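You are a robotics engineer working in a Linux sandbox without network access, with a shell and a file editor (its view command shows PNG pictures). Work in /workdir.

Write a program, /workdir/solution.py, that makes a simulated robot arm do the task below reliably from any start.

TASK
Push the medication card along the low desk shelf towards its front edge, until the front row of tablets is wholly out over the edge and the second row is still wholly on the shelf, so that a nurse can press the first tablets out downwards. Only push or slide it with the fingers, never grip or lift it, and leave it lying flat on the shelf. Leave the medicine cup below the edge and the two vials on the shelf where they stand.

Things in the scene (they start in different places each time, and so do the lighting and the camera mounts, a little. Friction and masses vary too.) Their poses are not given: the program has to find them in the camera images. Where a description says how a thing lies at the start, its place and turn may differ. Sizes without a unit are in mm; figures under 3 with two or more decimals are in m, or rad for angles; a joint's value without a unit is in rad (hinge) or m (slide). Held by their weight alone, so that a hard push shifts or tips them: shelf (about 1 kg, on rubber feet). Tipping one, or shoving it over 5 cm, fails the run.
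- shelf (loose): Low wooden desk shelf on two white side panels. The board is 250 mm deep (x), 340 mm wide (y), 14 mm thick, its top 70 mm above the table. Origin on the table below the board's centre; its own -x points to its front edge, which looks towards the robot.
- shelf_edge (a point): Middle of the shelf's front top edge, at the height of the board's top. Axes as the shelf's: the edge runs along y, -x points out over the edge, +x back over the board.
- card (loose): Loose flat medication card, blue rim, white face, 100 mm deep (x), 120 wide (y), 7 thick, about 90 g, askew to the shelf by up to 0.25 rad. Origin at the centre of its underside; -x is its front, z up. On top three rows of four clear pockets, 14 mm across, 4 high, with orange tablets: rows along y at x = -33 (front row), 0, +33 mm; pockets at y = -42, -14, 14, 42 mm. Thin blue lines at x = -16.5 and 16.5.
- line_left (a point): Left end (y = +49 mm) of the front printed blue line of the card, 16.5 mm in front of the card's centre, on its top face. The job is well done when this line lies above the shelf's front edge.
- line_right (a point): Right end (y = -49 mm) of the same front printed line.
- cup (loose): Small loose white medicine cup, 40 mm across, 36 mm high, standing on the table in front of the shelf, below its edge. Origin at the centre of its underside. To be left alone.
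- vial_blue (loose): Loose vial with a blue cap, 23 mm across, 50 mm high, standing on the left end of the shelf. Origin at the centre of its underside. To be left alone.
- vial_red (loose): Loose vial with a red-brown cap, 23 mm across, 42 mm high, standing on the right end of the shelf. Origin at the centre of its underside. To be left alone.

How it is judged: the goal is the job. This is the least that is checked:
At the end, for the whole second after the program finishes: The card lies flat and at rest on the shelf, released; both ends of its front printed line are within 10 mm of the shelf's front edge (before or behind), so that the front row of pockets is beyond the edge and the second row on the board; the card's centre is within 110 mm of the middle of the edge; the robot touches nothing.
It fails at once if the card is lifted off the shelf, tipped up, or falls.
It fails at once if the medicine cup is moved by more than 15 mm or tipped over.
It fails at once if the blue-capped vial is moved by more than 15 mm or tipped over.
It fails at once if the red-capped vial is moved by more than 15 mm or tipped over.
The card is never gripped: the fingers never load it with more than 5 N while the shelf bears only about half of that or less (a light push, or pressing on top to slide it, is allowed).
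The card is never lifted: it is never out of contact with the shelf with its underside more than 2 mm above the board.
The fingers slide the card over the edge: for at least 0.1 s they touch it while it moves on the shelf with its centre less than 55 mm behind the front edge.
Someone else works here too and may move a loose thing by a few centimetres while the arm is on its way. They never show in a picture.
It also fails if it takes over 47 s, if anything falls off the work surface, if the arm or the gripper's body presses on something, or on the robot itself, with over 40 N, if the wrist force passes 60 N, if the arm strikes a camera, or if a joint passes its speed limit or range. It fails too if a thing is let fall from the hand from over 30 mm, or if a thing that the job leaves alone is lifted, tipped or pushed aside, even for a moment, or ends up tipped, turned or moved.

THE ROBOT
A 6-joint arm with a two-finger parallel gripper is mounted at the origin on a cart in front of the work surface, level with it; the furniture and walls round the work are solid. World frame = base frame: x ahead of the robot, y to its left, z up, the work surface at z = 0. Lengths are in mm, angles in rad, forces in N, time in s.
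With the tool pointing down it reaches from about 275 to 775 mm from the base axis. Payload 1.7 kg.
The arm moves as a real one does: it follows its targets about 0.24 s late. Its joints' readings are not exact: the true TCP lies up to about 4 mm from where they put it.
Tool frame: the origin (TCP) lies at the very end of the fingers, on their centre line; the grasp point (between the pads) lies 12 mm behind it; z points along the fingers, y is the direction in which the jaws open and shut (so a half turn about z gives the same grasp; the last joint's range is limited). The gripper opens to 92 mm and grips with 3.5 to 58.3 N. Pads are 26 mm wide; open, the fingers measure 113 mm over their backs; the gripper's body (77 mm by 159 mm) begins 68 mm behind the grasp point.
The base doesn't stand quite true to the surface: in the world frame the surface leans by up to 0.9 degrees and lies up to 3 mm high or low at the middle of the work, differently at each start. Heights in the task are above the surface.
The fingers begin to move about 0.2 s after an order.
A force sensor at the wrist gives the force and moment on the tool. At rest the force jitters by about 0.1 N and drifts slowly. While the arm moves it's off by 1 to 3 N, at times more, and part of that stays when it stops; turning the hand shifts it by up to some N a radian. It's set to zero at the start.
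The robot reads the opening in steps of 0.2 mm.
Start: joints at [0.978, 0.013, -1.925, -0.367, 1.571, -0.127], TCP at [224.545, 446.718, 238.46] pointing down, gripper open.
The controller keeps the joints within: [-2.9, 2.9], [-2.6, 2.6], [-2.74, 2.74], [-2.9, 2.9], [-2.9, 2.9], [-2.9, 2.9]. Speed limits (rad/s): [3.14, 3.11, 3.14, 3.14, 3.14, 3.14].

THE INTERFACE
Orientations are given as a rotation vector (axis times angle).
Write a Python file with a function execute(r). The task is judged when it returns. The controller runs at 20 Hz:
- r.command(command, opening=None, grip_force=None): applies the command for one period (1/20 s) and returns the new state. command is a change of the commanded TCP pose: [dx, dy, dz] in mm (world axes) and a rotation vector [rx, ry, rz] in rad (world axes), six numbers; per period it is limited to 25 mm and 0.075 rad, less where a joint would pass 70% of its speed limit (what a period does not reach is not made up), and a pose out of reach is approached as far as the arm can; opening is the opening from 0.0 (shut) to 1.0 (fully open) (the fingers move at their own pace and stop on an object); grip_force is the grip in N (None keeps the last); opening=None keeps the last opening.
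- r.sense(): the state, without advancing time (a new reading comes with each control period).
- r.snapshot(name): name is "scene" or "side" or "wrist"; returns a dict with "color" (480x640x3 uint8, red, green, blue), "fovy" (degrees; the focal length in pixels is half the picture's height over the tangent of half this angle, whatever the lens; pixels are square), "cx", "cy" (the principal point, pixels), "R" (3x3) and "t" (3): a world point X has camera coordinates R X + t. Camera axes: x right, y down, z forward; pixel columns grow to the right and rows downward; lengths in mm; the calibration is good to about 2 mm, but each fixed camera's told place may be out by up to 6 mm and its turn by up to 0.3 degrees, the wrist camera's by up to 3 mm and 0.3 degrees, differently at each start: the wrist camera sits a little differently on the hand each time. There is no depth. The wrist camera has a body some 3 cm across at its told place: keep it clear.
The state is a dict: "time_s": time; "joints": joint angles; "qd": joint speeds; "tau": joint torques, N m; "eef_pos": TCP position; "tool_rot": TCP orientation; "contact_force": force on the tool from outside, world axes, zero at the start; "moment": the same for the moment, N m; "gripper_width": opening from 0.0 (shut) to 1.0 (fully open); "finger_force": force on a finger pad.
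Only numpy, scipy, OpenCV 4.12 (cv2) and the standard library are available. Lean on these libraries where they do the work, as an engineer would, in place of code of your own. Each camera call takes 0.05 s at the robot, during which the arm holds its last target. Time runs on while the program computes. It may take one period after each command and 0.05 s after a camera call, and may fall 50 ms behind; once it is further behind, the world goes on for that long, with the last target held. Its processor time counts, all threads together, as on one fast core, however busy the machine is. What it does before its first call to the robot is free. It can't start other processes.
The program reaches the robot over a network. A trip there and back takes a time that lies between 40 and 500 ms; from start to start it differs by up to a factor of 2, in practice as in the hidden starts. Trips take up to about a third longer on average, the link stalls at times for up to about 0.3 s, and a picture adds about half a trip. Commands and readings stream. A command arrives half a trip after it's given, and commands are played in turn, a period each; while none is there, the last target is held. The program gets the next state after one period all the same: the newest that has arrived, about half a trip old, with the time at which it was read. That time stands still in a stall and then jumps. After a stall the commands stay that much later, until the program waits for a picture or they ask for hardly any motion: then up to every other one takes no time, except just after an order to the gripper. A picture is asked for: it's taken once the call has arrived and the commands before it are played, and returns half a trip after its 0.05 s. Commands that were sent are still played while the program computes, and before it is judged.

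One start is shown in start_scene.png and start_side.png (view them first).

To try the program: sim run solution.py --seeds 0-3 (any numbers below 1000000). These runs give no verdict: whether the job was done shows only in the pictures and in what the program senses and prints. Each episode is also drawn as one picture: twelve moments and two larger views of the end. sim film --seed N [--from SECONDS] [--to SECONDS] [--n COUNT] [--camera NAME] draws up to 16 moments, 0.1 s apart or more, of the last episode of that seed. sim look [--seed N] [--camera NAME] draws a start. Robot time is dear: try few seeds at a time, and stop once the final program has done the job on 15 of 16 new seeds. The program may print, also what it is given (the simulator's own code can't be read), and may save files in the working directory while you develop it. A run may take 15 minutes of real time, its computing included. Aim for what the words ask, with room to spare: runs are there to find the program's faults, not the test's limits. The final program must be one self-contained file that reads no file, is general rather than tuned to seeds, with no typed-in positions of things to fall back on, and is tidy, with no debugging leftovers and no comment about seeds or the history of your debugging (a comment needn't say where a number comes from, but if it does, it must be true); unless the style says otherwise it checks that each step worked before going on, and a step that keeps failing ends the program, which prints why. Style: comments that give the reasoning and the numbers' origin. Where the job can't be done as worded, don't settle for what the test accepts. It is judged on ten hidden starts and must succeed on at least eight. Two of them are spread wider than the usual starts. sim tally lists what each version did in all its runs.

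View /workdir/start_scene.png

View /workdir/start_side.png

```bash
cd /workdir; ls -la; sim --help; sim run --help; sim look --help; sim film --help; nproc; python3 -c "import cv2,scipy;print(cv2.__version__,scipy.__version__)"
```

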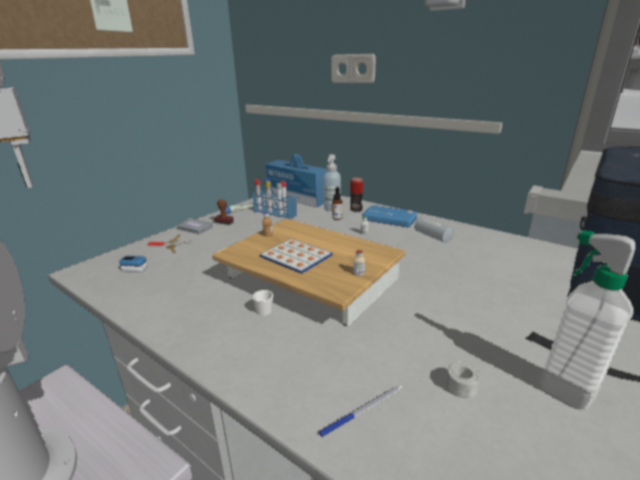

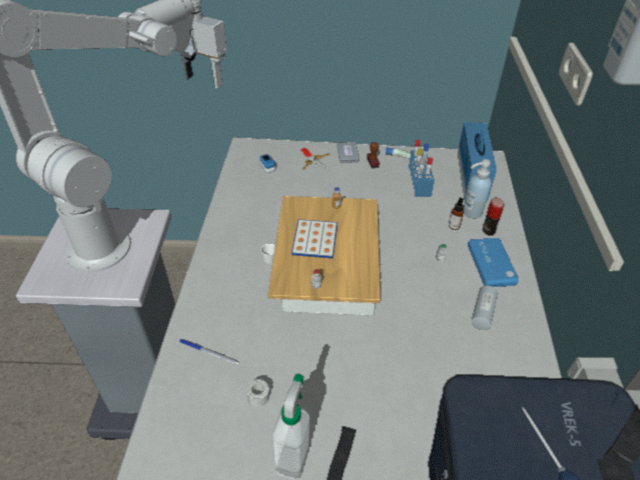

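```text
total 804
drwxr-xr-x  3 agent agent   4096 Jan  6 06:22 .
drwxr-xr-x 23 root  root    4096 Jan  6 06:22 ..
drwxr-xr-x  2 agent agent   4096 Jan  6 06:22 pics
-rw-r--r--  1 agent agent 320721 Jan  1  1970 start_scene.png
-rw-r--r--  1 agent agent 483587 Jan  1  1970 start_side.png
usage: sim [-h] {run,look,film,tally} ...

positional arguments:
  {run,look,film,tally}

options:
  -h, --help            show this help message and exit
usage: sim run [-h] [--seeds SEEDS] [--film] program

positional arguments:
  program

options:
  -h, --help     show this help message and exit
  --seeds SEEDS
  --film
usage: sim look [-h] [--seed SEED] [--camera CAMERA]

options:
  -h, --help       show this help message and exit
  --seed SEED
  --camera CAMERA
usage: sim film [-h] [--seed SEED] [--from START] [--to STOP] [--n N]
                [--camera CAMERA]

options:
  -h, --help       show this help message and exit
  --seed SEED
  --from START
  --to STOP
  --n N
  --camera CAMERA
4
4.12.0 1.16.1
```

```bash
cd /workdir; for s in 1 2 3 4 5 6; do sim look --seed $s --camera side; done; sim look --seed 1 --camera wrist; sim look --seed 1; ls pics
cat > probe0.py <<'E'
import numpy as np, pickle, time
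def execute(r):
    s=r.sense(); print(s)
    d={'s':s}
    for n in ('scene','side','wrist'):
        d[n]=r.snapshot(n); print(n,{k:v for k,v in d[n].items() if k!='color'}, r.sense()['time_s'])
        print('pos',-np.array(d[n]['R']).T@np.array(d[n]['t']))
    pickle.dump(d,open('p0_%d.pkl'%int(time.time()*1000),'wb'))
E
sim run probe0.py --seeds 1
```

```text
picture: /workdir/pics/look_1.png
picture: /workdir/pics/look_2.png
picture: /workdir/pics/look_3.png
picture: /workdir/pics/look_4.png
picture: /workdir/pics/look_5.png
picture: /workdir/pics/look_6.png
picture: /workdir/pics/look_7.png
picture: /workdir/pics/look_8.png
look_1.png
look_2.png
look_3.png
look_4.png
look_5.png
look_6.png
look_7.png
look_8.png
seed 1: ran (1.82 s)
  peaks (forces smoothed over 0.04 s; joint_speed as a share of its limit): {'wrist_N': 0.01, 'joint_speed': 0.0}
  printed:
    {'time_s': 0.0, 'joints': array([ 0.97821081,  0.01330571, -1.92601237, -0.36721973,  1.5708109 ,
           -0.12678742]), 'qd': array([-0.00066259,  0.00068566, -0.00281173, -0.00055935,  0.00394418,
            0.00284477]), 'tau': array([-1.41168954e-01, -1.32872536e+01,  1.31353606e+01, -3.19626943e+00,
            9.72377306e-03,  2.57755783e-02]), 'eef_pos': array([224.40200578, 446.51963803, 237.95125629]), 'tool_rot': array([ 2.67372582e+00,  1.64848304e+00, -1.87180756e-03]), 'contact_force': array([0., 0., 0.]), 'moment': array([0.01094409, 0.00729564, 0.00412385]), 'finger_force': 0.0, 'gripper_width': 1.0007396127909507}
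    scene {'fovy': 62.28520580602887, 'cx': 319.42599532462543, 'cy': 243.92235950600477, 'R': array([[ 0.58045182, -0.81422622, -0.01055258],
           [-0.37374541, -0.25488021, -0.89182422],
           [ 0.72345702,  0.52160497, -0.45225899]]), 't': array([-379.39918499,  278.51545812,  463.15087955])} 0.1333
    pos [ -10.75293507 -479.51048503  453.84734035]
    side {'fovy': 46.95059757924384, 'cx': 318.9810201708335, 'cy': 239.51728516165502, 'R': array([[ 0.99974574,  0.00841704, -0.02091927],
           [-0.00814047, -0.7304343 , -0.68293445],
           [-0.02102844,  0.6829311 , -0.73018006]]), 't': array([-576.99904215,   -2.58747173, 1424.22626705])} 0.3083
    pos [ 606.78052924 -969.68176721 1026.10414145]
    wrist {'fovy': 59.555013628205835, 'cx': 314.9013678758898, 'cy': 236.8008716975437, 'R': array([[ 8.93579198e-01, -4.48905123e-01, -6.38441308e-04],
           [-4.34563927e-01, -8.65386847e-01,  2.49519134e-01],
           [-1.12562916e-01, -2.22687664e-01, -9.68369658e-01]]), 't': array([ 20.89690407, 452.58300463, 528.94395519])} 0.4917
    pos [237.54268316 518.8294004  399.29849909]
1 run
```

```bash
cd /workdir; python3 -c "
import cv2,numpy as np
I=[cv2.imread('pics/look_%d.png'%i) for i in range(1,9)]
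print([i.shape for i in I])
cv2.imwrite('m.png',np.vstack([np.hstack(I[0:3]),np.hstack(I[3:6])]))
"
```

View /workdir/m.png

View /workdir/pics/look_7.png

```text
[(480, 640, 3), (480, 640, 3), (480, 640, 3), (480, 640, 3), (480, 640, 3), (480, 640, 3), (480, 640, 3), (480, 640, 3)]
```

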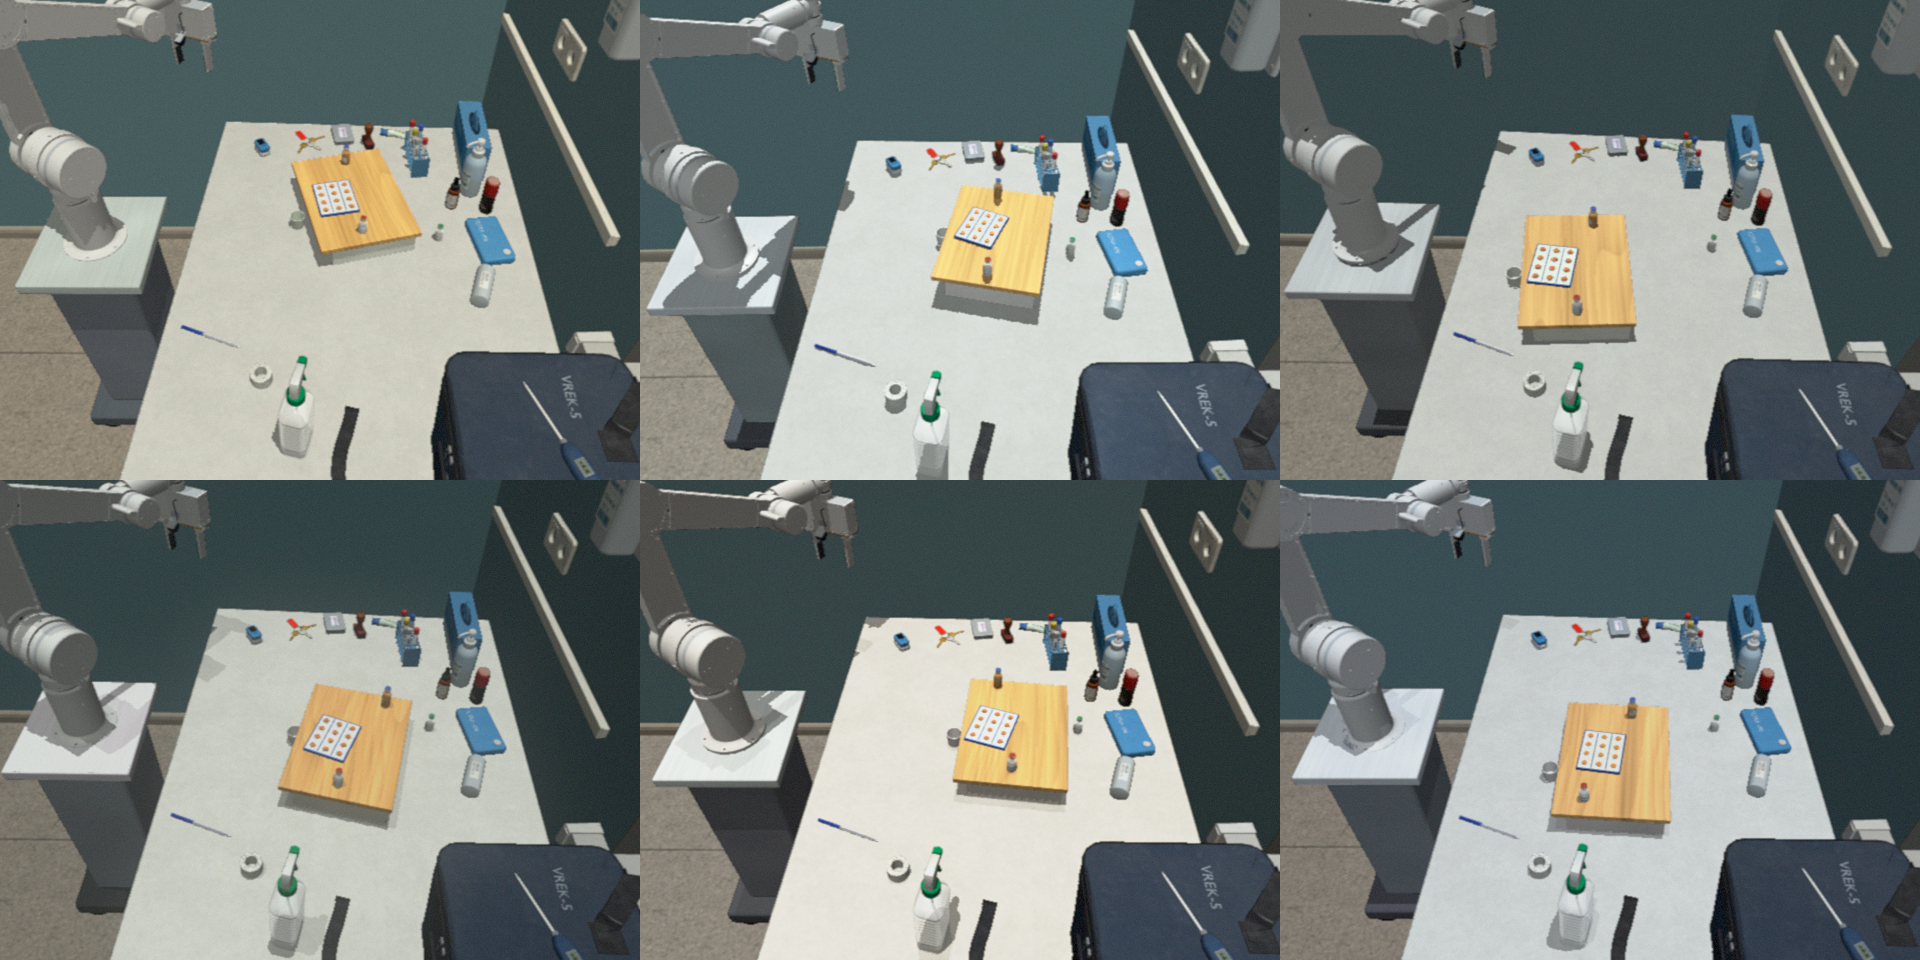

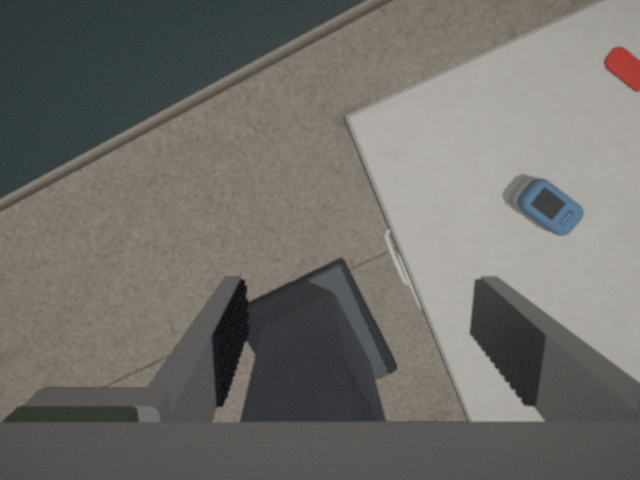

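```bash
cd /workdir; mkdir -p d; cat > probe1.py <<'E'
import numpy as np, pickle, time, cv2
from scipy.spatial.transform import Rotation as Rot
def K(s):
    f=240/np.tan(np.radians(s['fovy'])/2); return np.array([[f,0,s['cx']],[0,f,s['cy']],[0,0,1]])
def rect(s,z,x0,y0,w,h,res):
    P=K(s)@np.c_[s['R'],s['t']]
    H=P@np.array([[res,0,x0],[0,res,y0],[0,0,z],[0,0,1]])
    return cv2.warpPerspective(s['color'],H,(int(w/res),int(h/res)),flags=cv2.INTER_LINEAR|cv2.WARP_INVERSE_MAP)
def coarse(s):
    im=rect(s,70,250,-450,750,900,2.)
    h=cv2.cvtColor(im,cv2.COLOR_RGB2HSV)
    m=((h[...,0]>8)&(h[...,0]<28)&(h[...,1]>80)&(h[...,2]>60)).astype(np.uint8)
    m=cv2.morphologyEx(m,cv2.MORPH_OPEN,np.ones((3,3),np.uint8))
    c=max(cv2.findContours(m,0,1)[0],key=cv2.contourArea)
    (x,y),(w,hh),a=cv2.minAreaRect(c)
    a=(np.radians(a)+np.pi/4)%(np.pi/2)-np.pi/4
    print('shelf',250+2*x,-450+2*y,2*w,2*hh,a)
    return np.array([250+2*x,-450+2*y]),a
def down(yaw): return Rot.from_euler('z',yaw)*Rot.from_euler('x',np.pi)
def execute(r):
    D=[];L=[]
    def snap(n):
        s=r.snapshot(n); D.append((n,s,r.sense())); return s
    c,a=coarse(snap('side')); snap('scene')
    s=r.sense(); cur=[np.array(s['eef_pos']),Rot.from_rotvec(s['tool_rot'])]
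    def cmd(d,op=None):
        s=r.command(d,op); L.append((cur[0].copy(),s)); return s
    def move(p,yaw,v,op=None):
        p0,R0=cur; dr=(down(yaw)*R0.inv()).as_rotvec(); dp=p-p0
        n=int(max(np.linalg.norm(dp)/v,np.linalg.norm(dr)/0.9,0.3)*1.57*20)+1
        u=(1-np.cos(np.linspace(0,np.pi,n+1)))/2
        for k in np.diff(u):
            cur[0]=cur[0]+dp*k; cmd(np.r_[dp*k,dr*k],op)
        cur[1]=down(yaw)
    def wait(t):
        for _ in range(int(t*20)): cmd(np.zeros(6))
    ex=np.array([np.cos(a),np.sin(a)])
    move(np.r_[c-100*ex,240],a,400); wait(1); snap('wrist'); snap('side')
    print(cur[0],r.sense()['eef_pos'])
    move(np.r_[c+60*ex,140],a,200,0.8); wait(1); snap('wrist'); snap('side')
    print(cur[0],r.sense()['eef_pos'])
    move(np.r_[c+70*ex,82],a,100); wait(1); snap('wrist')
    f0=r.sense()['contact_force']
    for i in range(120):
        cur[0]=cur[0]+[0,0,-.2]; s=cmd([0,0,-.2,0,0,0])
        if s['contact_force'][2]-f0[2]>3: break
    wait(1); snap('wrist')
    move(cur[0]+[0,0,20],a,50); wait(.7)
    pickle.dump((D,L),open('d/p1_%d.pkl'%int(time.time()*1000),'wb'))
E
sim run probe1.py --seeds 1,4 || sim run probe1.py --seeds 1-2; ls d
```

```text
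seed 1: ran (16.02 s)
  peaks (forces smoothed over 0.04 s; joint_speed as a share of its limit): {'wrist_N': 13.3, 'joint_speed': 0.26}
  printed:
    shelf 660.8741760253906 81.99627685546875 249.40557861328125 364.0327453613281 0.24828992060323407
    [563.94076751  57.42160874 240.        ] [564.10246212  57.6054256  240.53163618]
    [719.03422114  96.74107772 140.        ] [719.18295397  96.9940775  140.53066049]
seed 4: ran (15.57 s)
  peaks (forces smoothed over 0.04 s; joint_speed as a share of its limit): {'wrist_N': 18.15, 'joint_speed': 0.27}
  printed:
    shelf 664.644287109375 -104.35626220703125 360.6962585449219 249.77621459960938 -0.23297932427258417
    [567.34600154 -81.26852467 240.        ] [567.45825402 -81.0371552  240.50151311]
    [ 723.02325845 -118.20890473  140.        ] [ 723.13920885 -118.01395374  140.53105979]
seed 1 drawn, picture: /workdir/pics/film_3_1.png
seed 4 drawn, picture: /workdir/pics/film_3_4.png
2 run
p1_1799216763431.pkl
p1_1799216765991.pkl
```

```bash
cd /workdir; cat > v.py <<'E'
import pickle,glob,cv2,numpy as np
rows=[]
np.set_printoptions(precision=2,suppress=True,linewidth=150)
for f in sorted(glob.glob('d/p1*')):
    D,L=pickle.load(open(f,'rb'))
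    rows.append(np.hstack([s['color'][...,::-1] for n,s,_ in D if n=='wrist'][:2]+[[s['color'][...,::-1] for n,s,_ in D if n=='wrist'][3]]))
    for c,s in L[-110:-20:2]: print(round(s['time_s'],2),c[2].round(2),s['eef_pos'],s['contact_force'],s['moment'])
    print()
cv2.imwrite('m.png',np.vstack(rows))
E
python3 v.py
```

View /workdir/m.png

```text
8.97 81.2 [728.86  99.41  82.47] [-2.59 -0.49  0.16] [-0.02  0.01  0.  ]
9.07 80.8 [728.91  99.45  82.42] [-2.55 -0.59  0.22] [-0.02  0.01 -0.02]
9.17 80.4 [728.97  99.46  82.24] [-2.54 -0.66  0.24] [-0.03 -0.01 -0.02]
9.26 80.0 [729.01  99.44  81.98] [-2.36 -0.42  0.37] [-0.03 -0.    0.01]
9.38 79.6 [729.11  99.45  81.65] [-2.64 -0.78  0.24] [-0.01  0.   -0.01]
9.47 79.2 [729.16  99.47  81.37] [-2.51 -0.52  0.19] [-0.01 -0.   -0.01]
9.57 78.8 [729.23  99.45  81.07] [-2.38 -0.41  0.34] [-0. -0. -0.]
9.67 78.4 [729.3   99.47  80.77] [-2.31 -0.46  0.22] [-0.01  0.01  0.  ]
9.78 78.0 [729.39  99.47  80.47] [-2.57 -0.44  0.48] [-0.01 -0.01 -0.  ]
9.88 77.6 [729.46  99.48  80.14] [-2.5  -0.43  0.39] [-0.   -0.01 -0.01]
9.97 77.2 [729.5   99.47  79.79] [-2.63 -0.38  0.02] [-0.01  0.01 -0.01]
10.07 76.8 [729.27  99.45  79.16] [-2.2  -0.4   0.09] [-0. -0.  0.]
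10.17 76.4 [729.07  99.46  78.48] [-2.46 -0.38  0.58] [-0.02 -0.   -0.02]
10.25 76.0 [728.98  99.47  78.  ] [-2.23 -0.57  0.24] [-0.01 -0.   -0.01]
10.37 75.6 [728.94  99.48  77.51] [-2.33 -0.61  0.2 ] [-0.    0.   -0.02]
10.47 75.2 [728.92  99.43  77.07] [-2.26 -0.55  0.17] [-0.02 -0.01 -0.  ]
10.57 74.8 [728.92  99.44  76.64] [-2.39 -0.34  0.01] [ 0.   -0.01 -0.01]
10.67 74.4 [728.9   99.39  76.25] [-2.42 -0.4   0.18] [-0.   -0.02 -0.03]
10.78 74.0 [728.89  99.41  75.84] [-2.44 -0.32  0.03] [-0.02 -0.   -0.02]
10.88 73.6 [728.88  99.4   75.39] [-2.31 -0.37  0.2 ] [-0.01 -0.01 -0.  ]
10.96 73.2 [728.88  99.42  75.06] [-2.2  -0.25  0.43] [-0.01 -0.02 -0.  ]
11.07 72.8 [728.89  99.42  74.61] [-2.42 -0.4   0.3 ] [-0.01  0.   -0.02]
11.17 72.4 [728.88  99.4   74.23] [-2.18 -0.55  0.02] [-0.01 -0.   -0.01]
11.27 72.0 [728.88  99.41  73.83] [-2.25 -0.51 -0.02] [-0.02  0.   -0.01]
11.38 71.6 [728.88  99.41  73.38] [-2.05 -0.42  0.19] [-0.01  0.01 -0.  ]
11.47 71.2 [728.89  99.39  73.02] [-2.23 -0.68 -0.09] [-0.01 -0.01 -0.01]
11.57 70.8 [728.88  99.43  72.6 ] [-2.29 -0.57  0.07] [-0.01  0.01  0.  ]
11.67 70.4 [728.9   99.39  72.25] [-2.48 -0.82 -0.12] [-0.01  0.01 -0.02]
11.77 70.0 [728.87  99.4   71.81] [-2.26 -0.53  0.11] [-0.01  0.   -0.01]
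11.87 69.6 [728.89  99.4   71.44] [-2.55 -0.58  0.14] [-0.01 -0.   -0.  ]
11.97 69.2 [728.89  99.39  71.04] [-2.14 -0.89  0.05] [-0.01  0.01 -0.02]
12.07 68.8 [728.95  99.4   70.85] [-5.7  -1.13  3.4 ] [0.02 0.74 0.13]
12.17 68.8 [729.05  99.4   70.83] [-7.07 -1.2   4.68] [0.05 1.03 0.18]
12.27 68.8 [729.15  99.4   70.82] [-10.1   -1.58   7.48] [0.08 1.7  0.3 ]
12.37 68.8 [729.22  99.43  70.78] [-11.82  -1.88   9.41] [0.09 2.07 0.39]
12.47 68.8 [729.27  99.46  70.79] [-9.81 -1.38  7.66] [0.12 1.65 0.31]
12.57 68.8 [729.32  99.47  70.77] [-11.45  -1.64   9.93] [0.13 2.02 0.35]
12.67 68.8 [729.35  99.45  70.8 ] [-11.49  -1.65   9.83] [0.13 2.01 0.36]
12.77 68.8 [729.32  99.43  70.76] [-11.51  -1.71   9.91] [0.15 2.   0.36]
12.86 68.8 [729.34  99.45  70.79] [-11.57  -1.65   9.93] [0.14 2.01 0.36]
12.97 68.8 [729.32  99.43  70.74] [-11.38  -1.74   9.79] [0.13 2.02 0.36]
13.06 68.8 [729.31  99.46  70.75] [-11.56  -1.73   9.88] [0.14 2.02 0.36]
13.37 69.95 [729.31  99.44  70.76] [-11.33  -1.64   9.96] [0.13 2.01 0.37]
13.47 73.12 [729.31  99.45  70.76] [-11.38  -1.67   9.94] [0.16 2.   0.37]
13.57 77.59 [729.33  99.44  70.79] [-11.53  -1.62   9.88] [0.14 2.   0.36]

8.38 82.0 [ 732.35 -120.21   84.28] [ 0.    2.87 -0.2 ] [ 0.09 -0.03 -0.04]
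8.48 82.0 [ 732.74 -120.31   83.67] [-0.01  3.01  0.12] [ 0.07 -0.03 -0.02]
8.58 82.0 [ 732.9  -120.36   83.39] [ 0.21  2.76 -0.07] [ 0.06 -0.02 -0.02]
8.68 82.0 [ 732.92 -120.37   83.07] [0.5  2.82 0.03] [ 0.07 -0.03 -0.03]
8.78 82.0 [ 732.91 -120.31   82.86] [0.52 2.83 0.07] [ 0.07 -0.03 -0.03]
8.87 82.0 [ 732.89 -120.34   82.7 ] [ 0.36  2.73 -0.05] [ 0.08 -0.02 -0.04]
8.98 82.0 [ 732.89 -120.32   82.62] [ 0.33  2.66 -0.07] [ 0.06 -0.03 -0.03]
9.07 82.0 [ 732.88 -120.34   82.58] [0.36 2.57 0.  ] [ 0.07 -0.03 -0.03]
9.36 81.6 [ 732.84 -120.32   82.46] [0.48 2.67 0.19] [ 0.06 -0.03 -0.03]
9.46 81.2 [ 732.87 -120.32   82.49] [0.29 2.59 0.17] [ 0.07 -0.03 -0.03]
9.56 80.8 [ 732.91 -120.36   82.4 ] [0.34 2.6  0.24] [ 0.06 -0.03 -0.04]
9.66 80.4 [ 732.96 -120.36   82.19] [0.58 2.55 0.3 ] [ 0.07 -0.04 -0.01]
9.76 80.0 [ 733.03 -120.37   81.92] [0.34 2.56 0.08] [ 0.07 -0.02 -0.02]
9.86 79.6 [ 733.07 -120.37   81.62] [0.41 2.53 0.26] [ 0.06 -0.02 -0.03]
9.96 79.2 [ 733.13 -120.39   81.32] [0.34 2.45 0.16] [ 0.06 -0.03 -0.04]
10.04 78.8 [ 733.21 -120.41   81.09] [ 0.05  2.67 -0.09] [ 0.05 -0.04 -0.03]
10.16 78.4 [ 733.3  -120.44   80.77] [0.31 2.82 0.06] [ 0.06 -0.02 -0.03]
10.26 78.0 [ 733.37 -120.44   80.45] [0.33 2.9  0.08] [ 0.06 -0.01 -0.03]
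10.36 77.6 [ 733.44 -120.46   80.15] [ 0.38  2.85 -0.2 ] [ 0.07 -0.01 -0.03]
10.46 77.2 [ 733.45 -120.45   79.77] [0.15 2.72 0.12] [ 0.07 -0.   -0.04]
10.56 76.8 [ 733.19 -120.4    78.99] [ 0.52  2.66 -0.12] [ 0.07 -0.04 -0.03]
10.66 76.4 [ 732.99 -120.36   78.33] [0.25 2.81 0.11] [ 0.06 -0.03 -0.04]
10.76 76.0 [ 732.96 -120.34   77.86] [ 0.27  2.74 -0.06] [ 0.07 -0.01 -0.03]
10.86 75.6 [ 732.93 -120.33   77.44] [0.28 2.9  0.05] [ 0.07 -0.01 -0.03]
10.96 75.2 [ 732.88 -120.32   76.98] [0.44 2.97 0.21] [ 0.08 -0.04 -0.03]
11.05 74.8 [ 732.89 -120.31   76.64] [0.19 3.22 0.29] [ 0.06 -0.02 -0.03]
11.16 74.4 [ 732.87 -120.33   76.2 ] [0.25 2.87 0.29] [ 0.07 -0.02 -0.02]
11.25 74.0 [ 732.86 -120.33   75.82] [0.27 2.97 0.06] [ 0.07 -0.02 -0.05]
11.36 73.6 [ 732.86 -120.31   75.38] [0.06 2.93 0.11] [ 0.08 -0.   -0.02]
11.44 73.2 [ 732.86 -120.31   75.04] [0.16 3.19 0.22] [ 0.08 -0.02 -0.04]
11.54 72.8 [ 732.88 -120.33   74.67] [ 0.09  3.21 -0.08] [ 0.07 -0.03 -0.02]
11.65 72.4 [ 732.94 -120.31   74.53] [-3.41  3.43  3.52] [0.34 0.75 0.13]
11.75 72.4 [ 733.   -120.36   74.5 ] [-7.33  4.13  6.97] [0.59 1.53 0.32]
11.86 72.4 [ 733.   -120.33   74.4 ] [-10.28   4.26   9.42] [0.71 2.11 0.41]
11.96 72.4 [ 733.02 -120.35   74.41] [-11.98   4.55  10.79] [0.82 2.44 0.48]
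12.06 72.4 [ 733.03 -120.34   74.4 ] [-12.8    4.67  11.15] [0.88 2.59 0.53]
12.16 72.4 [ 733.03 -120.33   74.38] [-13.05   4.74  11.53] [0.89 2.66 0.54]
12.26 72.4 [ 733.04 -120.36   74.4 ] [-13.22   4.95  11.69] [0.92 2.69 0.53]
12.3 72.4 [ 733.05 -120.33   74.41] [-13.31   4.69  11.7 ] [0.91 2.72 0.53]
12.45 72.4 [ 733.06 -120.32   74.42] [-13.39   4.74  11.69] [0.92 2.72 0.54]
12.54 72.4 [ 733.05 -120.34   74.4 ] [-13.39   4.66  11.74] [0.93 2.73 0.55]
12.66 72.4 [ 733.04 -120.34   74.39] [-13.42   4.87  11.72] [0.93 2.71 0.54]
12.93 73.55 [ 733.05 -120.34   74.4 ] [-13.41   4.82  11.78] [0.93 2.73 0.54]
13.03 76.72 [ 733.05 -120.33   74.41] [-13.39   4.89  11.79] [0.92 2.72 0.54]
13.13 81.19 [ 733.05 -120.32   74.4 ] [-13.47   4.67  11.76] [0.93 2.73 0.55]
```

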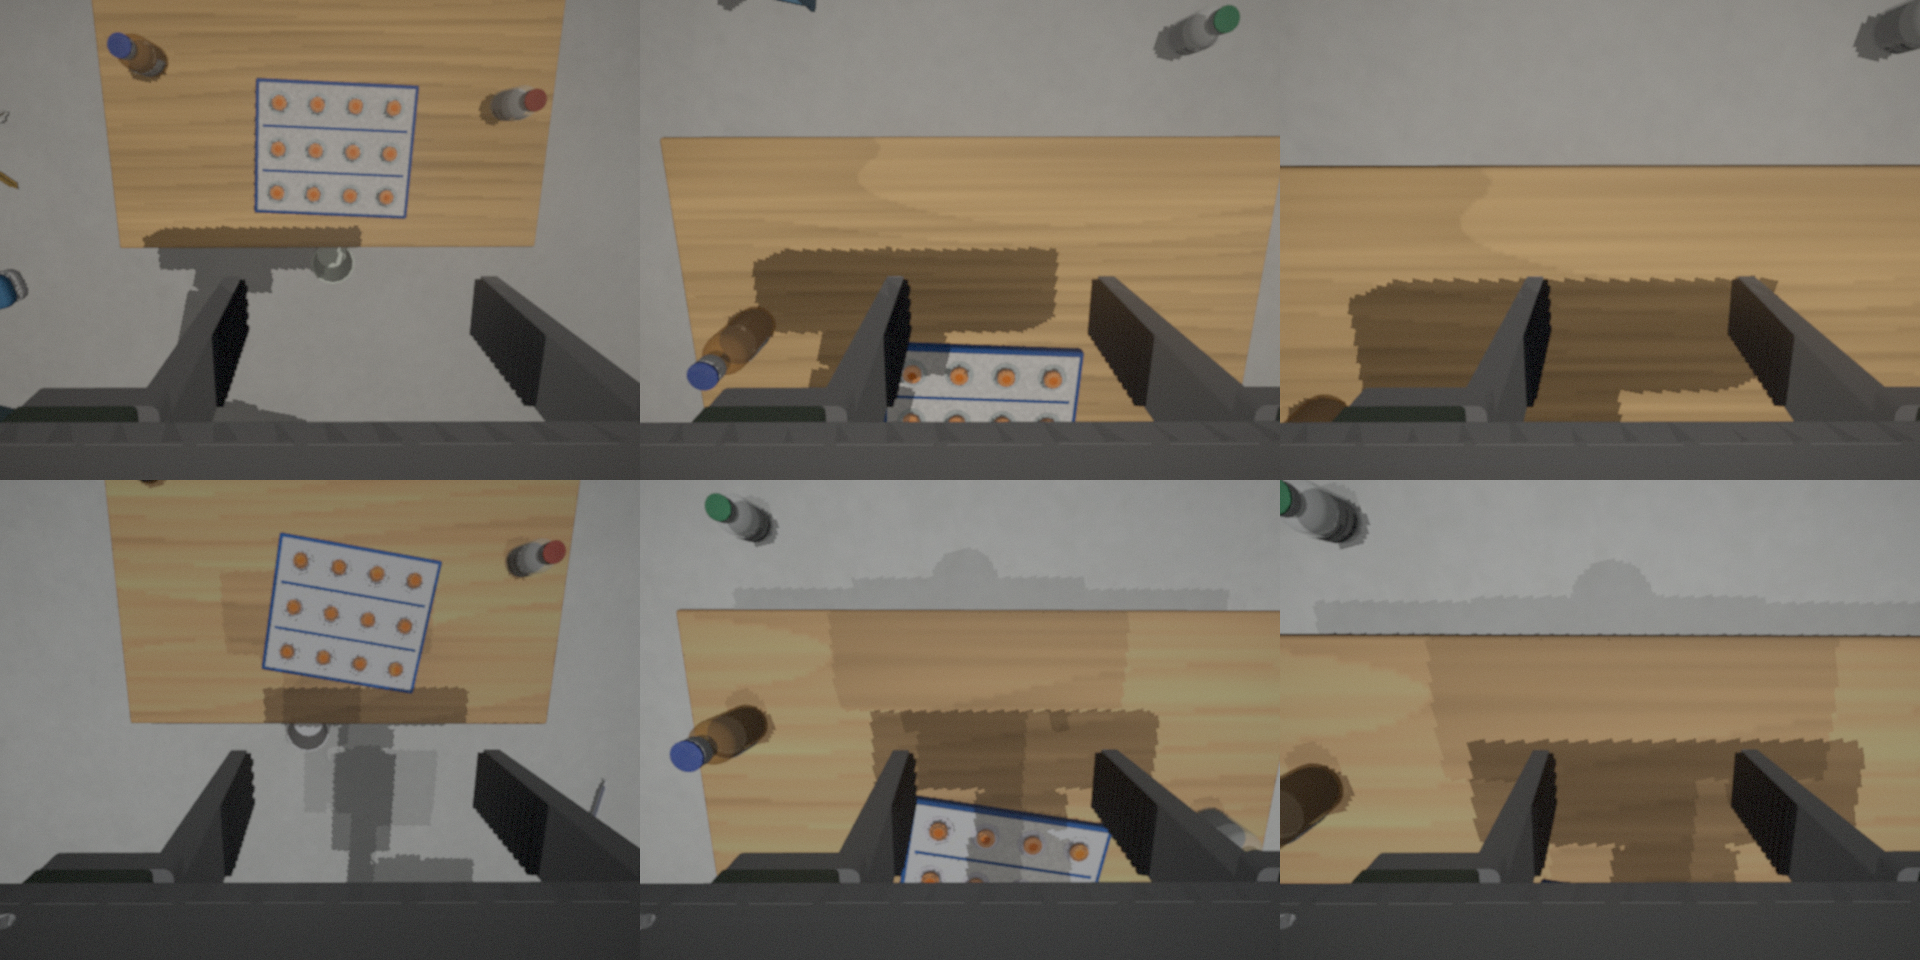

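```bash
cd /workdir; cat > solution.py <<'E'
"""Slide the medication card forward until its front line lies over the shelf's edge.

The open fingers stand on end behind the card and push its rear edge. Two
contacts 100 mm apart square the card to the hand, and the hand is square to
the shelf.

  1. The side camera finds the shelf roughly.
  2. From above, the wrist camera measures card, front edge and vials in one
     picture, so that its mounting error drops out of their distances.
  3. The fingers feel for the board behind the card and rise just clear of it.
  4. They push in short steps; after each the rear row of tablets is measured.
  5. Step 2 is repeated as the check, and the push too if the card is short.

Lengths are in mm, angles in rad. The "edge frame" has its origin at the middle
of the shelf's front edge, x back over the board and y along the edge.
"""
from dataclasses import dataclass, replace

import cv2
import numpy as np
from scipy.optimize import least_squares
from scipy.spatial.transform import Rotation

# Sizes from the task description.
BOARD_Z, BOARD_DEPTH, BOARD_WIDTH = 70.0, 250.0, 340.0
CARD_HALF = np.array([50.0, 60.0])
LINE_ENDS = np.array([[-16.5, 49.0], [-16.5, -49.0]])
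GOAL_DEPTH = 16.5           # card centre behind the edge when the line is over it
TABLETS = np.array([[x, y] for x in (33.0, 0.0, -33.0) for y in (-42.0, -14.0, 14.0, 42.0)])
TABLET_Z = 9.0              # 7 mm of card and half a 4 mm pocket
VIAL_RADIUS = 11.5
PERIOD = 0.05
TIME_LIMIT = 47.0

# The hand. At 85 % of 92 mm the fingers (10.5 mm thick) reach 49.6 mm to each
# side: nearly the longest lever the card offers, with 10 mm left for error.
OPENING = 0.85
FINGER_SIDE = 49.6
FINGER_LEAD = 13.0          # half the pad's width: pushing face ahead of the TCP
CAMERA_BACK = 70.0          # the wrist camera sits this far behind the TCP (tool +x)

SURVEY_HEIGHT = 190.0       # card, edge and vials all fit in the picture from here
HOVER_HEIGHT = 30.0         # over the 11 mm pockets, with the rear row still in view
PUSH_HEIGHT = 2.0           # a 0.9 degree lean over a 90 mm push takes 1.4 mm of this
LANDING_GAP = 10.0          # finger to card, against about 4 mm of camera error
PUSH_STEP = 20.0
MAX_SLANT = 0.45            # sideways per forward travel, so that the fingers keep hold
GOOD_ENOUGH = 4.0           # line ends from the edge; the pockets allow 9.5


class StepFailed(Exception):
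    """A step did not work; the attempt is given up."""


def turn(angle):
    c, s = np.cos(angle), np.sin(angle)
    return np.array([[c, -s], [s, c]])


@dataclass
class Pose:
    """A level frame in the world; z is the board's top as the camera sees it."""
    xy: np.ndarray
    yaw: float
    z: float = BOARD_Z

    def to_world(self, p):
        return np.asarray(p) @ turn(self.yaw).T + self.xy

    def to_local(self, p):
        return (np.asarray(p) - self.xy) @ turn(self.yaw)


# ---------------------------------------------------------------- vision

class View:
    """One picture with its camera geometry."""

    def __init__(self, shot):
        self.rgb = cv2.GaussianBlur(shot["color"].astype(np.float32), (0, 0), 0.7)
        f = self.rgb.shape[0] / 2 / np.tan(np.radians(shot["fovy"]) / 2)
        k = np.array([[f, 0, shot["cx"]], [0, f, shot["cy"]], [0, 0, 1]])
        self.p = k @ np.column_stack([shot["R"], shot["t"]])
        # Red against blue as a ratio ignores the hand's shadow: wood is near 0.3,
        # tablets higher, the table, the card's face and the fingers near 0.
        red, blue = self.rgb[..., 0], self.rgb[..., 2]
        self.warmth = (red - blue) / (red + blue + 10)

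    def plane(self, z):
        """Homography from world (x, y) at height z to pixels."""
        return np.column_stack([self.p[:, :2], self.p[:, 2] * z + self.p[:, 3]])

    def project(self, xy, z):
        return cv2.perspectiveTransform(np.array([xy], float), self.plane(z))[0]

    def locate(self, pixels, z):
        return cv2.perspectiveTransform(np.array([pixels], float), np.linalg.inv(self.plane(z)))[0]

    def blobs(self, mask, z, least, most):
        """Pixel centres of the round patches that are least..most mm across at height z."""
        contours, _ = cv2.findContours(mask.astype(np.uint8), cv2.RETR_LIST, cv2.CHAIN_APPROX_NONE)
        centres = []
        for contour in contours:
            if not 12 <= len(contour) <= 300 or cv2.contourArea(contour, True) >= 0:
                continue    # specks, large areas and holes (which wind the other way)
            outline = self.locate(contour[:, 0], z).astype(np.float32)
            radius = cv2.minEnclosingCircle(outline)[1]
            if least < 2 * radius < most and cv2.contourArea(outline) > 0.6 * np.pi * radius ** 2:
                m = cv2.moments(contour)
                centres.append([m["m10"] / m["m00"], m["m01"] / m["m00"]])
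        return np.array(centres).reshape(-1, 2)


def find_shelf(view):
    """Edge frame from a fixed camera, to about 10 mm: the box round the board-sized wood patch."""
    mask = cv2.morphologyEx((view.warmth > 0.17).astype(np.uint8), cv2.MORPH_OPEN, np.ones((5, 5)))
    contours, _ = cv2.findContours(mask, cv2.RETR_EXTERNAL, cv2.CHAIN_APPROX_SIMPLE)
    for contour in sorted(contours, key=cv2.contourArea, reverse=True)[:5]:
        centre, size, angle = cv2.minAreaRect(view.locate(contour[:, 0], BOARD_Z).astype(np.float32))
        # The board's near side face adds up to about 25 mm to the outline.
        if np.allclose(sorted(size), [BOARD_DEPTH, BOARD_WIDTH + 15], atol=40):
            # The front looks towards the robot, so the yaw is the one nearest 0.
            yaw = (np.radians(angle) + np.pi / 4) % (np.pi / 2) - np.pi / 4
            return Pose(np.array(centre) - turn(yaw)[:, 0] * BOARD_DEPTH / 2, yaw)
    raise StepFailed("the shelf is not in the side camera's picture")


def find_card(view, guess, least):
    """Card pose from at least `least` tablets; `guess` gives the height and breaks ties."""
    z = guess.z + TABLET_Z
    pixels = view.blobs(view.warmth > 0.25, z, 6.0, 16.0)
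    if len(pixels) < least:
        raise StepFailed(f"only {len(pixels)} tablets seen")
    seen = view.locate(pixels, z)

    # Each pair of neighbours in a row is tried in each place of the rear row,
    # the one row the hand never hides. The pose explaining most tablets wins.
    best = None
    for a in seen:
        for step in seen - a:
            yaw = np.arctan2(-step[0], step[1])
            if abs(np.hypot(*step) - 28) > 3 or abs(yaw - guess.yaw) > 0.75:
                continue
            for place in TABLETS[:3]:
                pose = Pose(a - turn(yaw) @ place, yaw)
                miss = np.linalg.norm(pose.to_world(TABLETS)[:, None] - seen, axis=2)
                hit = miss.min(axis=1) < 5
                score = hit.sum() - np.linalg.norm(pose.xy - guess.xy) / 1000
                if best is None or score > best[0]:
                    best = score, pose, TABLETS[hit], pixels[miss.argmin(axis=1)[hit]]
    if best is None or len(best[2]) < least:
        raise StepFailed("the tablets seen do not form the card's pattern")
    _, pose, model, measured = best

    # The pattern's size in the picture gives the height; the guess holds it weakly.
    def residual(v):
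        error = view.project(Pose(v[:2], v[2]).to_world(model), v[3] + TABLET_Z) - measured
        return np.append(error, (v[3] - guess.z) * (0.5 if len(model) < 8 else 0.02))

    v = least_squares(residual, [*pose.xy, pose.yaw, guess.z], loss="soft_l1", f_scale=0.7).x
    return Pose(v[:2], v[2], v[3])


def find_edge(view, rough, card):
    """Edge frame from above, where the board's outline is its top edge."""
    xs, ys = np.arange(-45.0, 55.0, 0.5), np.arange(-150.0, 151.0, 3.0)
    grid = rough.to_world(np.stack(np.meshgrid(xs, ys), axis=-1).reshape(-1, 2))
    where = view.project(grid, card.z).reshape(len(ys), len(xs), 2).astype(np.float32)
    scans = cv2.remap(view.warmth, where, None, cv2.INTER_LINEAR)

    # Along each scan line: the first place where wood begins and lasts for 12 mm.
    points = []
    for y, scan in zip(ys, scans):
        solid = np.flatnonzero(np.convolve(scan > 0.15, np.ones(24), "valid") == 24)
        if len(solid) and solid[0] > 0:
            point = rough.to_world([xs[solid[0]] - 0.25, y])
            if np.any(np.abs(card.to_local(point)) > CARD_HALF + 8):
                points.append(point)
    if len(points) < 25:
        raise StepFailed("the shelf's front edge is not in view")

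    # Fingers and vials spoil some scans: take the line that most points agree on.
    points = np.array(points, np.float32)
    half = len(points) // 3
    inliers = np.zeros(len(points), bool)
    for a, b in zip(points, points[half:]):
        normal = turn(np.pi / 2) @ (b - a) / np.linalg.norm(b - a)
        near = np.abs((points - a) @ normal) < 1.2
        if near.sum() > inliers.sum():
            inliers = near
    dx, dy, *through = cv2.fitLine(points[inliers], cv2.DIST_L2, 0, 0.01, 0.01).ravel().astype(float)
    edge = Pose(np.array(through), np.arctan(-dx / dy), card.z)
    if inliers.sum() < 25 or abs(edge.yaw - rough.yaw) > 0.15:
        raise StepFailed("the shelf's front edge is not a clear line")
    return replace(edge, xy=edge.to_world([0, edge.to_local(rough.xy)[1]]))


def find_vials(view, edge):
    """Edge-frame places of the vials in view, from their caps (50 and 42 mm up)."""
    red, green, blue = np.moveaxis(view.rgb, -1, 0)
    blue_cap = blue > 1.35 * np.maximum(red, green) + 5
    red_cap = (red > 1.45 * green + 5) & (green < 1.25 * blue + 5)
    places = []
    for mask, height in ((blue_cap, 50.0), (red_cap, 42.0)):
        for pixel in view.blobs(mask, edge.z + height, 12.0, 30.0):
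            x, y = edge.to_local(view.locate([pixel], edge.z + height)[0])
            if 0 < x < BOARD_DEPTH and abs(y) < BOARD_WIDTH / 2 + 10:
                places.append([x, y])
    return np.array(places).reshape(-1, 2)


# ---------------------------------------------------------------- the arm

class Arm:
    """Smooth straight moves with the tool pointing down."""

    def __init__(self, r):
        self.r = r
        self.state = r.sense()
        self.target = np.array(self.state["eef_pos"], float)
        self.rotation = Rotation.from_rotvec(self.state["tool_rot"])

    @property
    def force(self):
        return np.array(self.state["contact_force"])

    @property
    def time_left(self):
        return TIME_LIMIT - self.state["time_s"]

    def step(self, shift=(0, 0, 0), spin=(0, 0, 0)):
        self.target = self.target + shift
        self.state = self.r.command(np.concatenate([shift, spin]), OPENING)

    def wait(self, seconds):
        for _ in range(round(seconds / PERIOD)):
            self.step()

    def move(self, xy, z, speed, yaw=None):
        """Cosine speed profile; `speed` and 1 rad/s are its peaks."""
        shift, spin = np.append(xy, z) - self.target, np.zeros(3)
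        if yaw is not None:
            rotation = Rotation.from_euler("xz", [np.pi, yaw])
            spin = (rotation * self.rotation.inv()).as_rotvec()
            self.rotation = rotation
        seconds = max(np.linalg.norm(shift) / speed, np.linalg.norm(spin), 0.2) * np.pi / 2
        phase = np.linspace(0, np.pi, int(seconds / PERIOD) + 2)
        for share in np.diff(-np.cos(phase) / 2):
            self.step(shift * share, spin * share)

    def look(self, camera, settle=0.45):
        """A picture once the arm, 0.24 s behind its targets, has come to rest."""
        self.wait(settle)
        shot = self.r.snapshot(camera)
        self.state = self.r.sense()
        return View(shot)

    def touch_board(self, expected):
        """Lower the fingers onto the board, leave them PUSH_HEIGHT above it; returns its height.

        The wrist camera's mount leaves `expected` about 3 mm out. Contact builds
        about 5 N a mm and is reported up to 0.8 s late, hence the slow finish.
        """
        self.move(self.target[:2], expected + 13, 60)
        self.wait(0.3)
        history = []
        while self.target[2] > expected - 10:
            speed = 10.0 if self.target[2] > expected + 4 else 2.5
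            self.step((0, 0, -speed * PERIOD))
            history.append(self.force[2])
            # The sensor's offset wanders, so compare with the reading of a second before.
            if len(history) > 12 and min(history[-2:]) - np.median(history[-24:-8]) > 1.5:
                board = self.state["eef_pos"][2]
                self.move(self.target[:2], board + PUSH_HEIGHT, 40)
                if abs(board - expected) > 6:
                    raise StepFailed(f"contact {board - expected:+.1f} mm from the board's height")
                return board
        raise StepFailed("the fingers did not find the board")


# ---------------------------------------------------------------- the job

def relative(card, edge):
    return Pose(edge.to_local(card.xy), card.yaw - edge.yaw)


def line_offsets(card, edge):
    """How far the two ends of the front line are behind the edge."""
    return relative(card, edge).to_world(LINE_ENDS)[:, 0]


def landing_place(card):
    """TCP place behind a card (both in the edge frame), clear of its rearmost corner."""
    x, y = card.to_world([CARD_HALF[0], 0])
    return np.array([x + FINGER_SIDE * abs(np.tan(card.yaw)) + FINGER_LEAD + LANDING_GAP, y])


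def choose_slant(card, vials):
    """Sideways drift per mm of push: none, unless card or fingers would pass close to a vial."""
    travel = max(card.xy[0] - GOAL_DEPTH, 0.0)

    def box_gap(pose, half):
        outside = np.maximum(np.abs(pose.to_local(vials)) - half, 0)
        return np.min(np.linalg.norm(outside, axis=1), initial=np.inf) - VIAL_RADIUS

    def clearance(slant):
        path = [Pose(card.xy + share * travel * np.array([-1, slant]), card.yaw * (1 - share))
                for share in np.linspace(0.2, 1, 9)]
        return min(box_gap(pose, CARD_HALF) for pose in path)

    if box_gap(Pose(landing_place(card), 0.0), [FINGER_LEAD, FINGER_SIDE]) < 4:
        raise StepFailed("a vial stands where the fingers must go")
    # The task wants the centre within 110 mm of the edge's middle; keep 20 in hand.
    slants = [s for s in np.linspace(-0.4, 0.4, 17) if abs(card.xy[1] + s * travel) < 90]
    if not slants:
        raise StepFailed("the card is too far from the middle of the shelf")
    slant = max(slants, key=lambda s: min(clearance(s), 15.0) - 5 * abs(s))
    if clearance(slant) < 2:
        raise StepFailed("a vial stands in the card's way")
    return slant


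def survey(arm, rough, centre):
    """Look down on the place `centre`; returns side-camera shelf, edge frame, card and vials."""
    arm.move(centre - turn(rough.yaw)[:, 0] * (CAMERA_BACK - 15), BOARD_Z + SURVEY_HEIGHT, 450, rough.yaw)
    view = arm.look("wrist", settle=0.6)
    rough = find_shelf(arm.look("side", settle=0))
    card = find_card(view, Pose(centre, rough.yaw), least=10)
    edge = find_edge(view, rough, card)
    return rough, edge, card, find_vials(view, edge)


def land(arm, rough, edge, card, vials):
    """Put the fingers down behind the card; returns the card as last seen and the slant."""
    # Somebody may move things while the arm travels, so look again before going down.
    for _ in range(3):
        choose_slant(relative(card, edge), vials)
        place = edge.to_world(landing_place(relative(card, edge)))
        if arm.target[2] > edge.z + 2 * HOVER_HEIGHT:
            arm.move(place, edge.z + 70, 300, edge.yaw)     # arrive above the 50 mm vials
            view = arm.look("wrist")
            card = find_card(view, card, least=3)
            vials = np.vstack([vials, find_vials(view, edge)])
            choose_slant(relative(card, edge), vials)
            place = edge.to_world(landing_place(relative(card, edge)))
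        arm.move(place, edge.z + HOVER_HEIGHT, 120)
        card = find_card(arm.look("wrist"), card, least=3)
        if np.linalg.norm(edge.to_world(landing_place(relative(card, edge))) - place) < 4:
            break
    else:
        raise StepFailed("the card does not stay in one place")
    slant = choose_slant(relative(card, edge), vials)
    board = arm.touch_board(card.z)
    print(f"board felt at {board:.1f} mm, seen at {card.z:.1f} mm")

    now = find_shelf(arm.look("side", settle=0))
    if abs(rough.to_local(now.xy)[0]) > 6 or abs(now.yaw - rough.yaw) > 0.04:
        raise StepFailed("the shelf has been moved")
    return card, slant


def push(arm, edge, card, slant):
    """Push in steps no longer than the way left, so that the card cannot overshoot."""
    gap = LANDING_GAP
    for _ in range(10):
        local = relative(card, edge)
        left = local.xy[0] - GOAL_DEPTH
        print(f"  {left:5.1f} mm to go, {local.yaw:+.3f} rad askew", local.xy, edge.to_local(arm.target[:2]), arm.state['eef_pos'][2], arm.force, card.z, arm.state['time_s'])
        if left < 1.0 or arm.time_left < 6:
            return
        # Far from the goal keep 5 mm for a last, short and so more exact step.
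        forward = min(PUSH_STEP, left - 5) if left > 9 else left
        # A card that is askew has one finger on it. Drawing that finger sideways,
        # towards the line of the card's centre, turns the card sooner.
        sideways = np.clip(slant * forward - 50 * local.yaw, -MAX_SLANT * forward, MAX_SLANT * forward)
        hand = edge.to_local(arm.target[:2])
        if gap:
            hand[0] -= gap - 4
            arm.move(edge.to_world(hand), arm.target[2], 40)
        hand += [-forward, sideways]
        arm.move(edge.to_world(hand), arm.target[2], 40)
        gap = 0.0

        before, card = card, find_card(arm.look("wrist"), card, least=3)
        lead = edge.to_local(arm.target[:2]) - relative(card, edge).to_world([CARD_HALF[0], 0])
        expected = FINGER_LEAD + FINGER_SIDE * abs(np.tan(card.yaw - edge.yaw))
        if abs(lead[0] - expected) > 8 or abs(lead[1]) > 15:
            raise StepFailed("the card is no longer against both fingers")
    raise StepFailed("the card does not reach the edge")


def withdraw(arm, yaw):
    """Back off before rising: a finger going up the card's edge would tip it."""
    if arm.target[2] < BOARD_Z + 20:
        arm.move(arm.target[:2] + 6 * turn(yaw)[:, 0], arm.target[2] + 0.5, 40)
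    if arm.target[2] < BOARD_Z + 70:
        arm.move(arm.target[:2], BOARD_Z + 70, 200)


def execute(r):
    arm = Arm(r)
    rough, centre, failures = None, None, 0
    while failures < 4:
        try:
            if rough is None:
                rough = find_shelf(arm.look("side", settle=0))
            if centre is None:
                centre = rough.to_world([0.35 * BOARD_DEPTH, 0])    # the board's front half
            rough, edge, card, vials = survey(arm, rough, centre)
            centre = card.xy
            offsets = line_offsets(card, edge)
            print(f"{arm.state['time_s']:.1f} s: line ends {offsets.round(1)} mm behind the edge", edge, relative(card, edge), vials)
            if np.abs(offsets).max() < GOOD_ENOUGH:
                print("done: the front row is over the edge, the second on the shelf")
                return
            if offsets.mean() < 1.5:
                print("stopped: pushing further would not bring the line nearer the edge")
                return
            if arm.time_left < 15:
                print("stopped: no time for another push")
                return
            card, slant = land(arm, rough, edge, card, vials)
            push(arm, edge, card, slant)
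            centre = edge.to_world([GOAL_DEPTH + 20, edge.to_local(arm.target[:2])[1]])
        except StepFailed as why:
            failures += 1
            print(f"attempt given up: {why}")
        if rough is not None:
            withdraw(arm, rough.yaw)
        if arm.time_left < 4:
            print("stopped: no time left to check the card")
            return
    print("stopped: four attempts failed")
E
cat > t.py <<'E'
import pickle,glob,cv2,numpy as np,time
from solution import *
np.set_printoptions(precision=2,suppress=True,linewidth=150)
for f in sorted(glob.glob('d/p1*')):
    D,L=pickle.load(open(f,'rb'))
    for n,s,_ in D:
        if n=='side': print(find_shelf(View(s)))
    rough=find_shelf(View(D[0][1]))
    W=[View(s) for n,s,_ in D if n=='wrist']
    t=time.time()
    card=find_card(W[0],Pose(rough.to_world([90,0]),rough.yaw),10); e=find_edge(W[0],rough,card)
    print(card,e,relative(card,e),find_vials(W[0],e),time.time()-t)
    print(len(W[1].blobs(W[1].warmth>.25,80,6,16)),find_card(W[1],card,3),find_vials(W[1],e))
    cv2.imwrite('w%s.png'%f[-6:-4],np.hstack([np.clip(w.warmth*300+100,0,255).astype(np.uint8) for w in W[:2]]))
E
python3 t.py; python3 -c "
import cv2,glob,numpy as np
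cv2.imwrite('m.png',np.vstack([cv2.imread(f) for f in glob.glob('w??.png')]))"
```

View /workdir/m.png

```text
Traceback (most recent call last):
  File "/workdir/t.py", line 7, in <module>
    if n=='side': print(find_shelf(View(s)))
                        ~~~~~~~~~~^^^^^^^^^
  File "/workdir/solution.py", line 125, in find_shelf
    raise StepFailed("the shelf is not in the side camera's picture")
solution.StepFailed: the shelf is not in the side camera's picture
Traceback (most recent call last):
  File "<string>", line 3, in <module>
    cv2.imwrite('m.png',np.vstack([cv2.imread(f) for f in glob.glob('w??.png')]))
                        ~~~~~~~~~^^^^^^^^^^^^^^^^^^^^^^^^^^^^^^^^^^^^^^^^^^^^^^^
ValueError: need at least one array to concatenate
```

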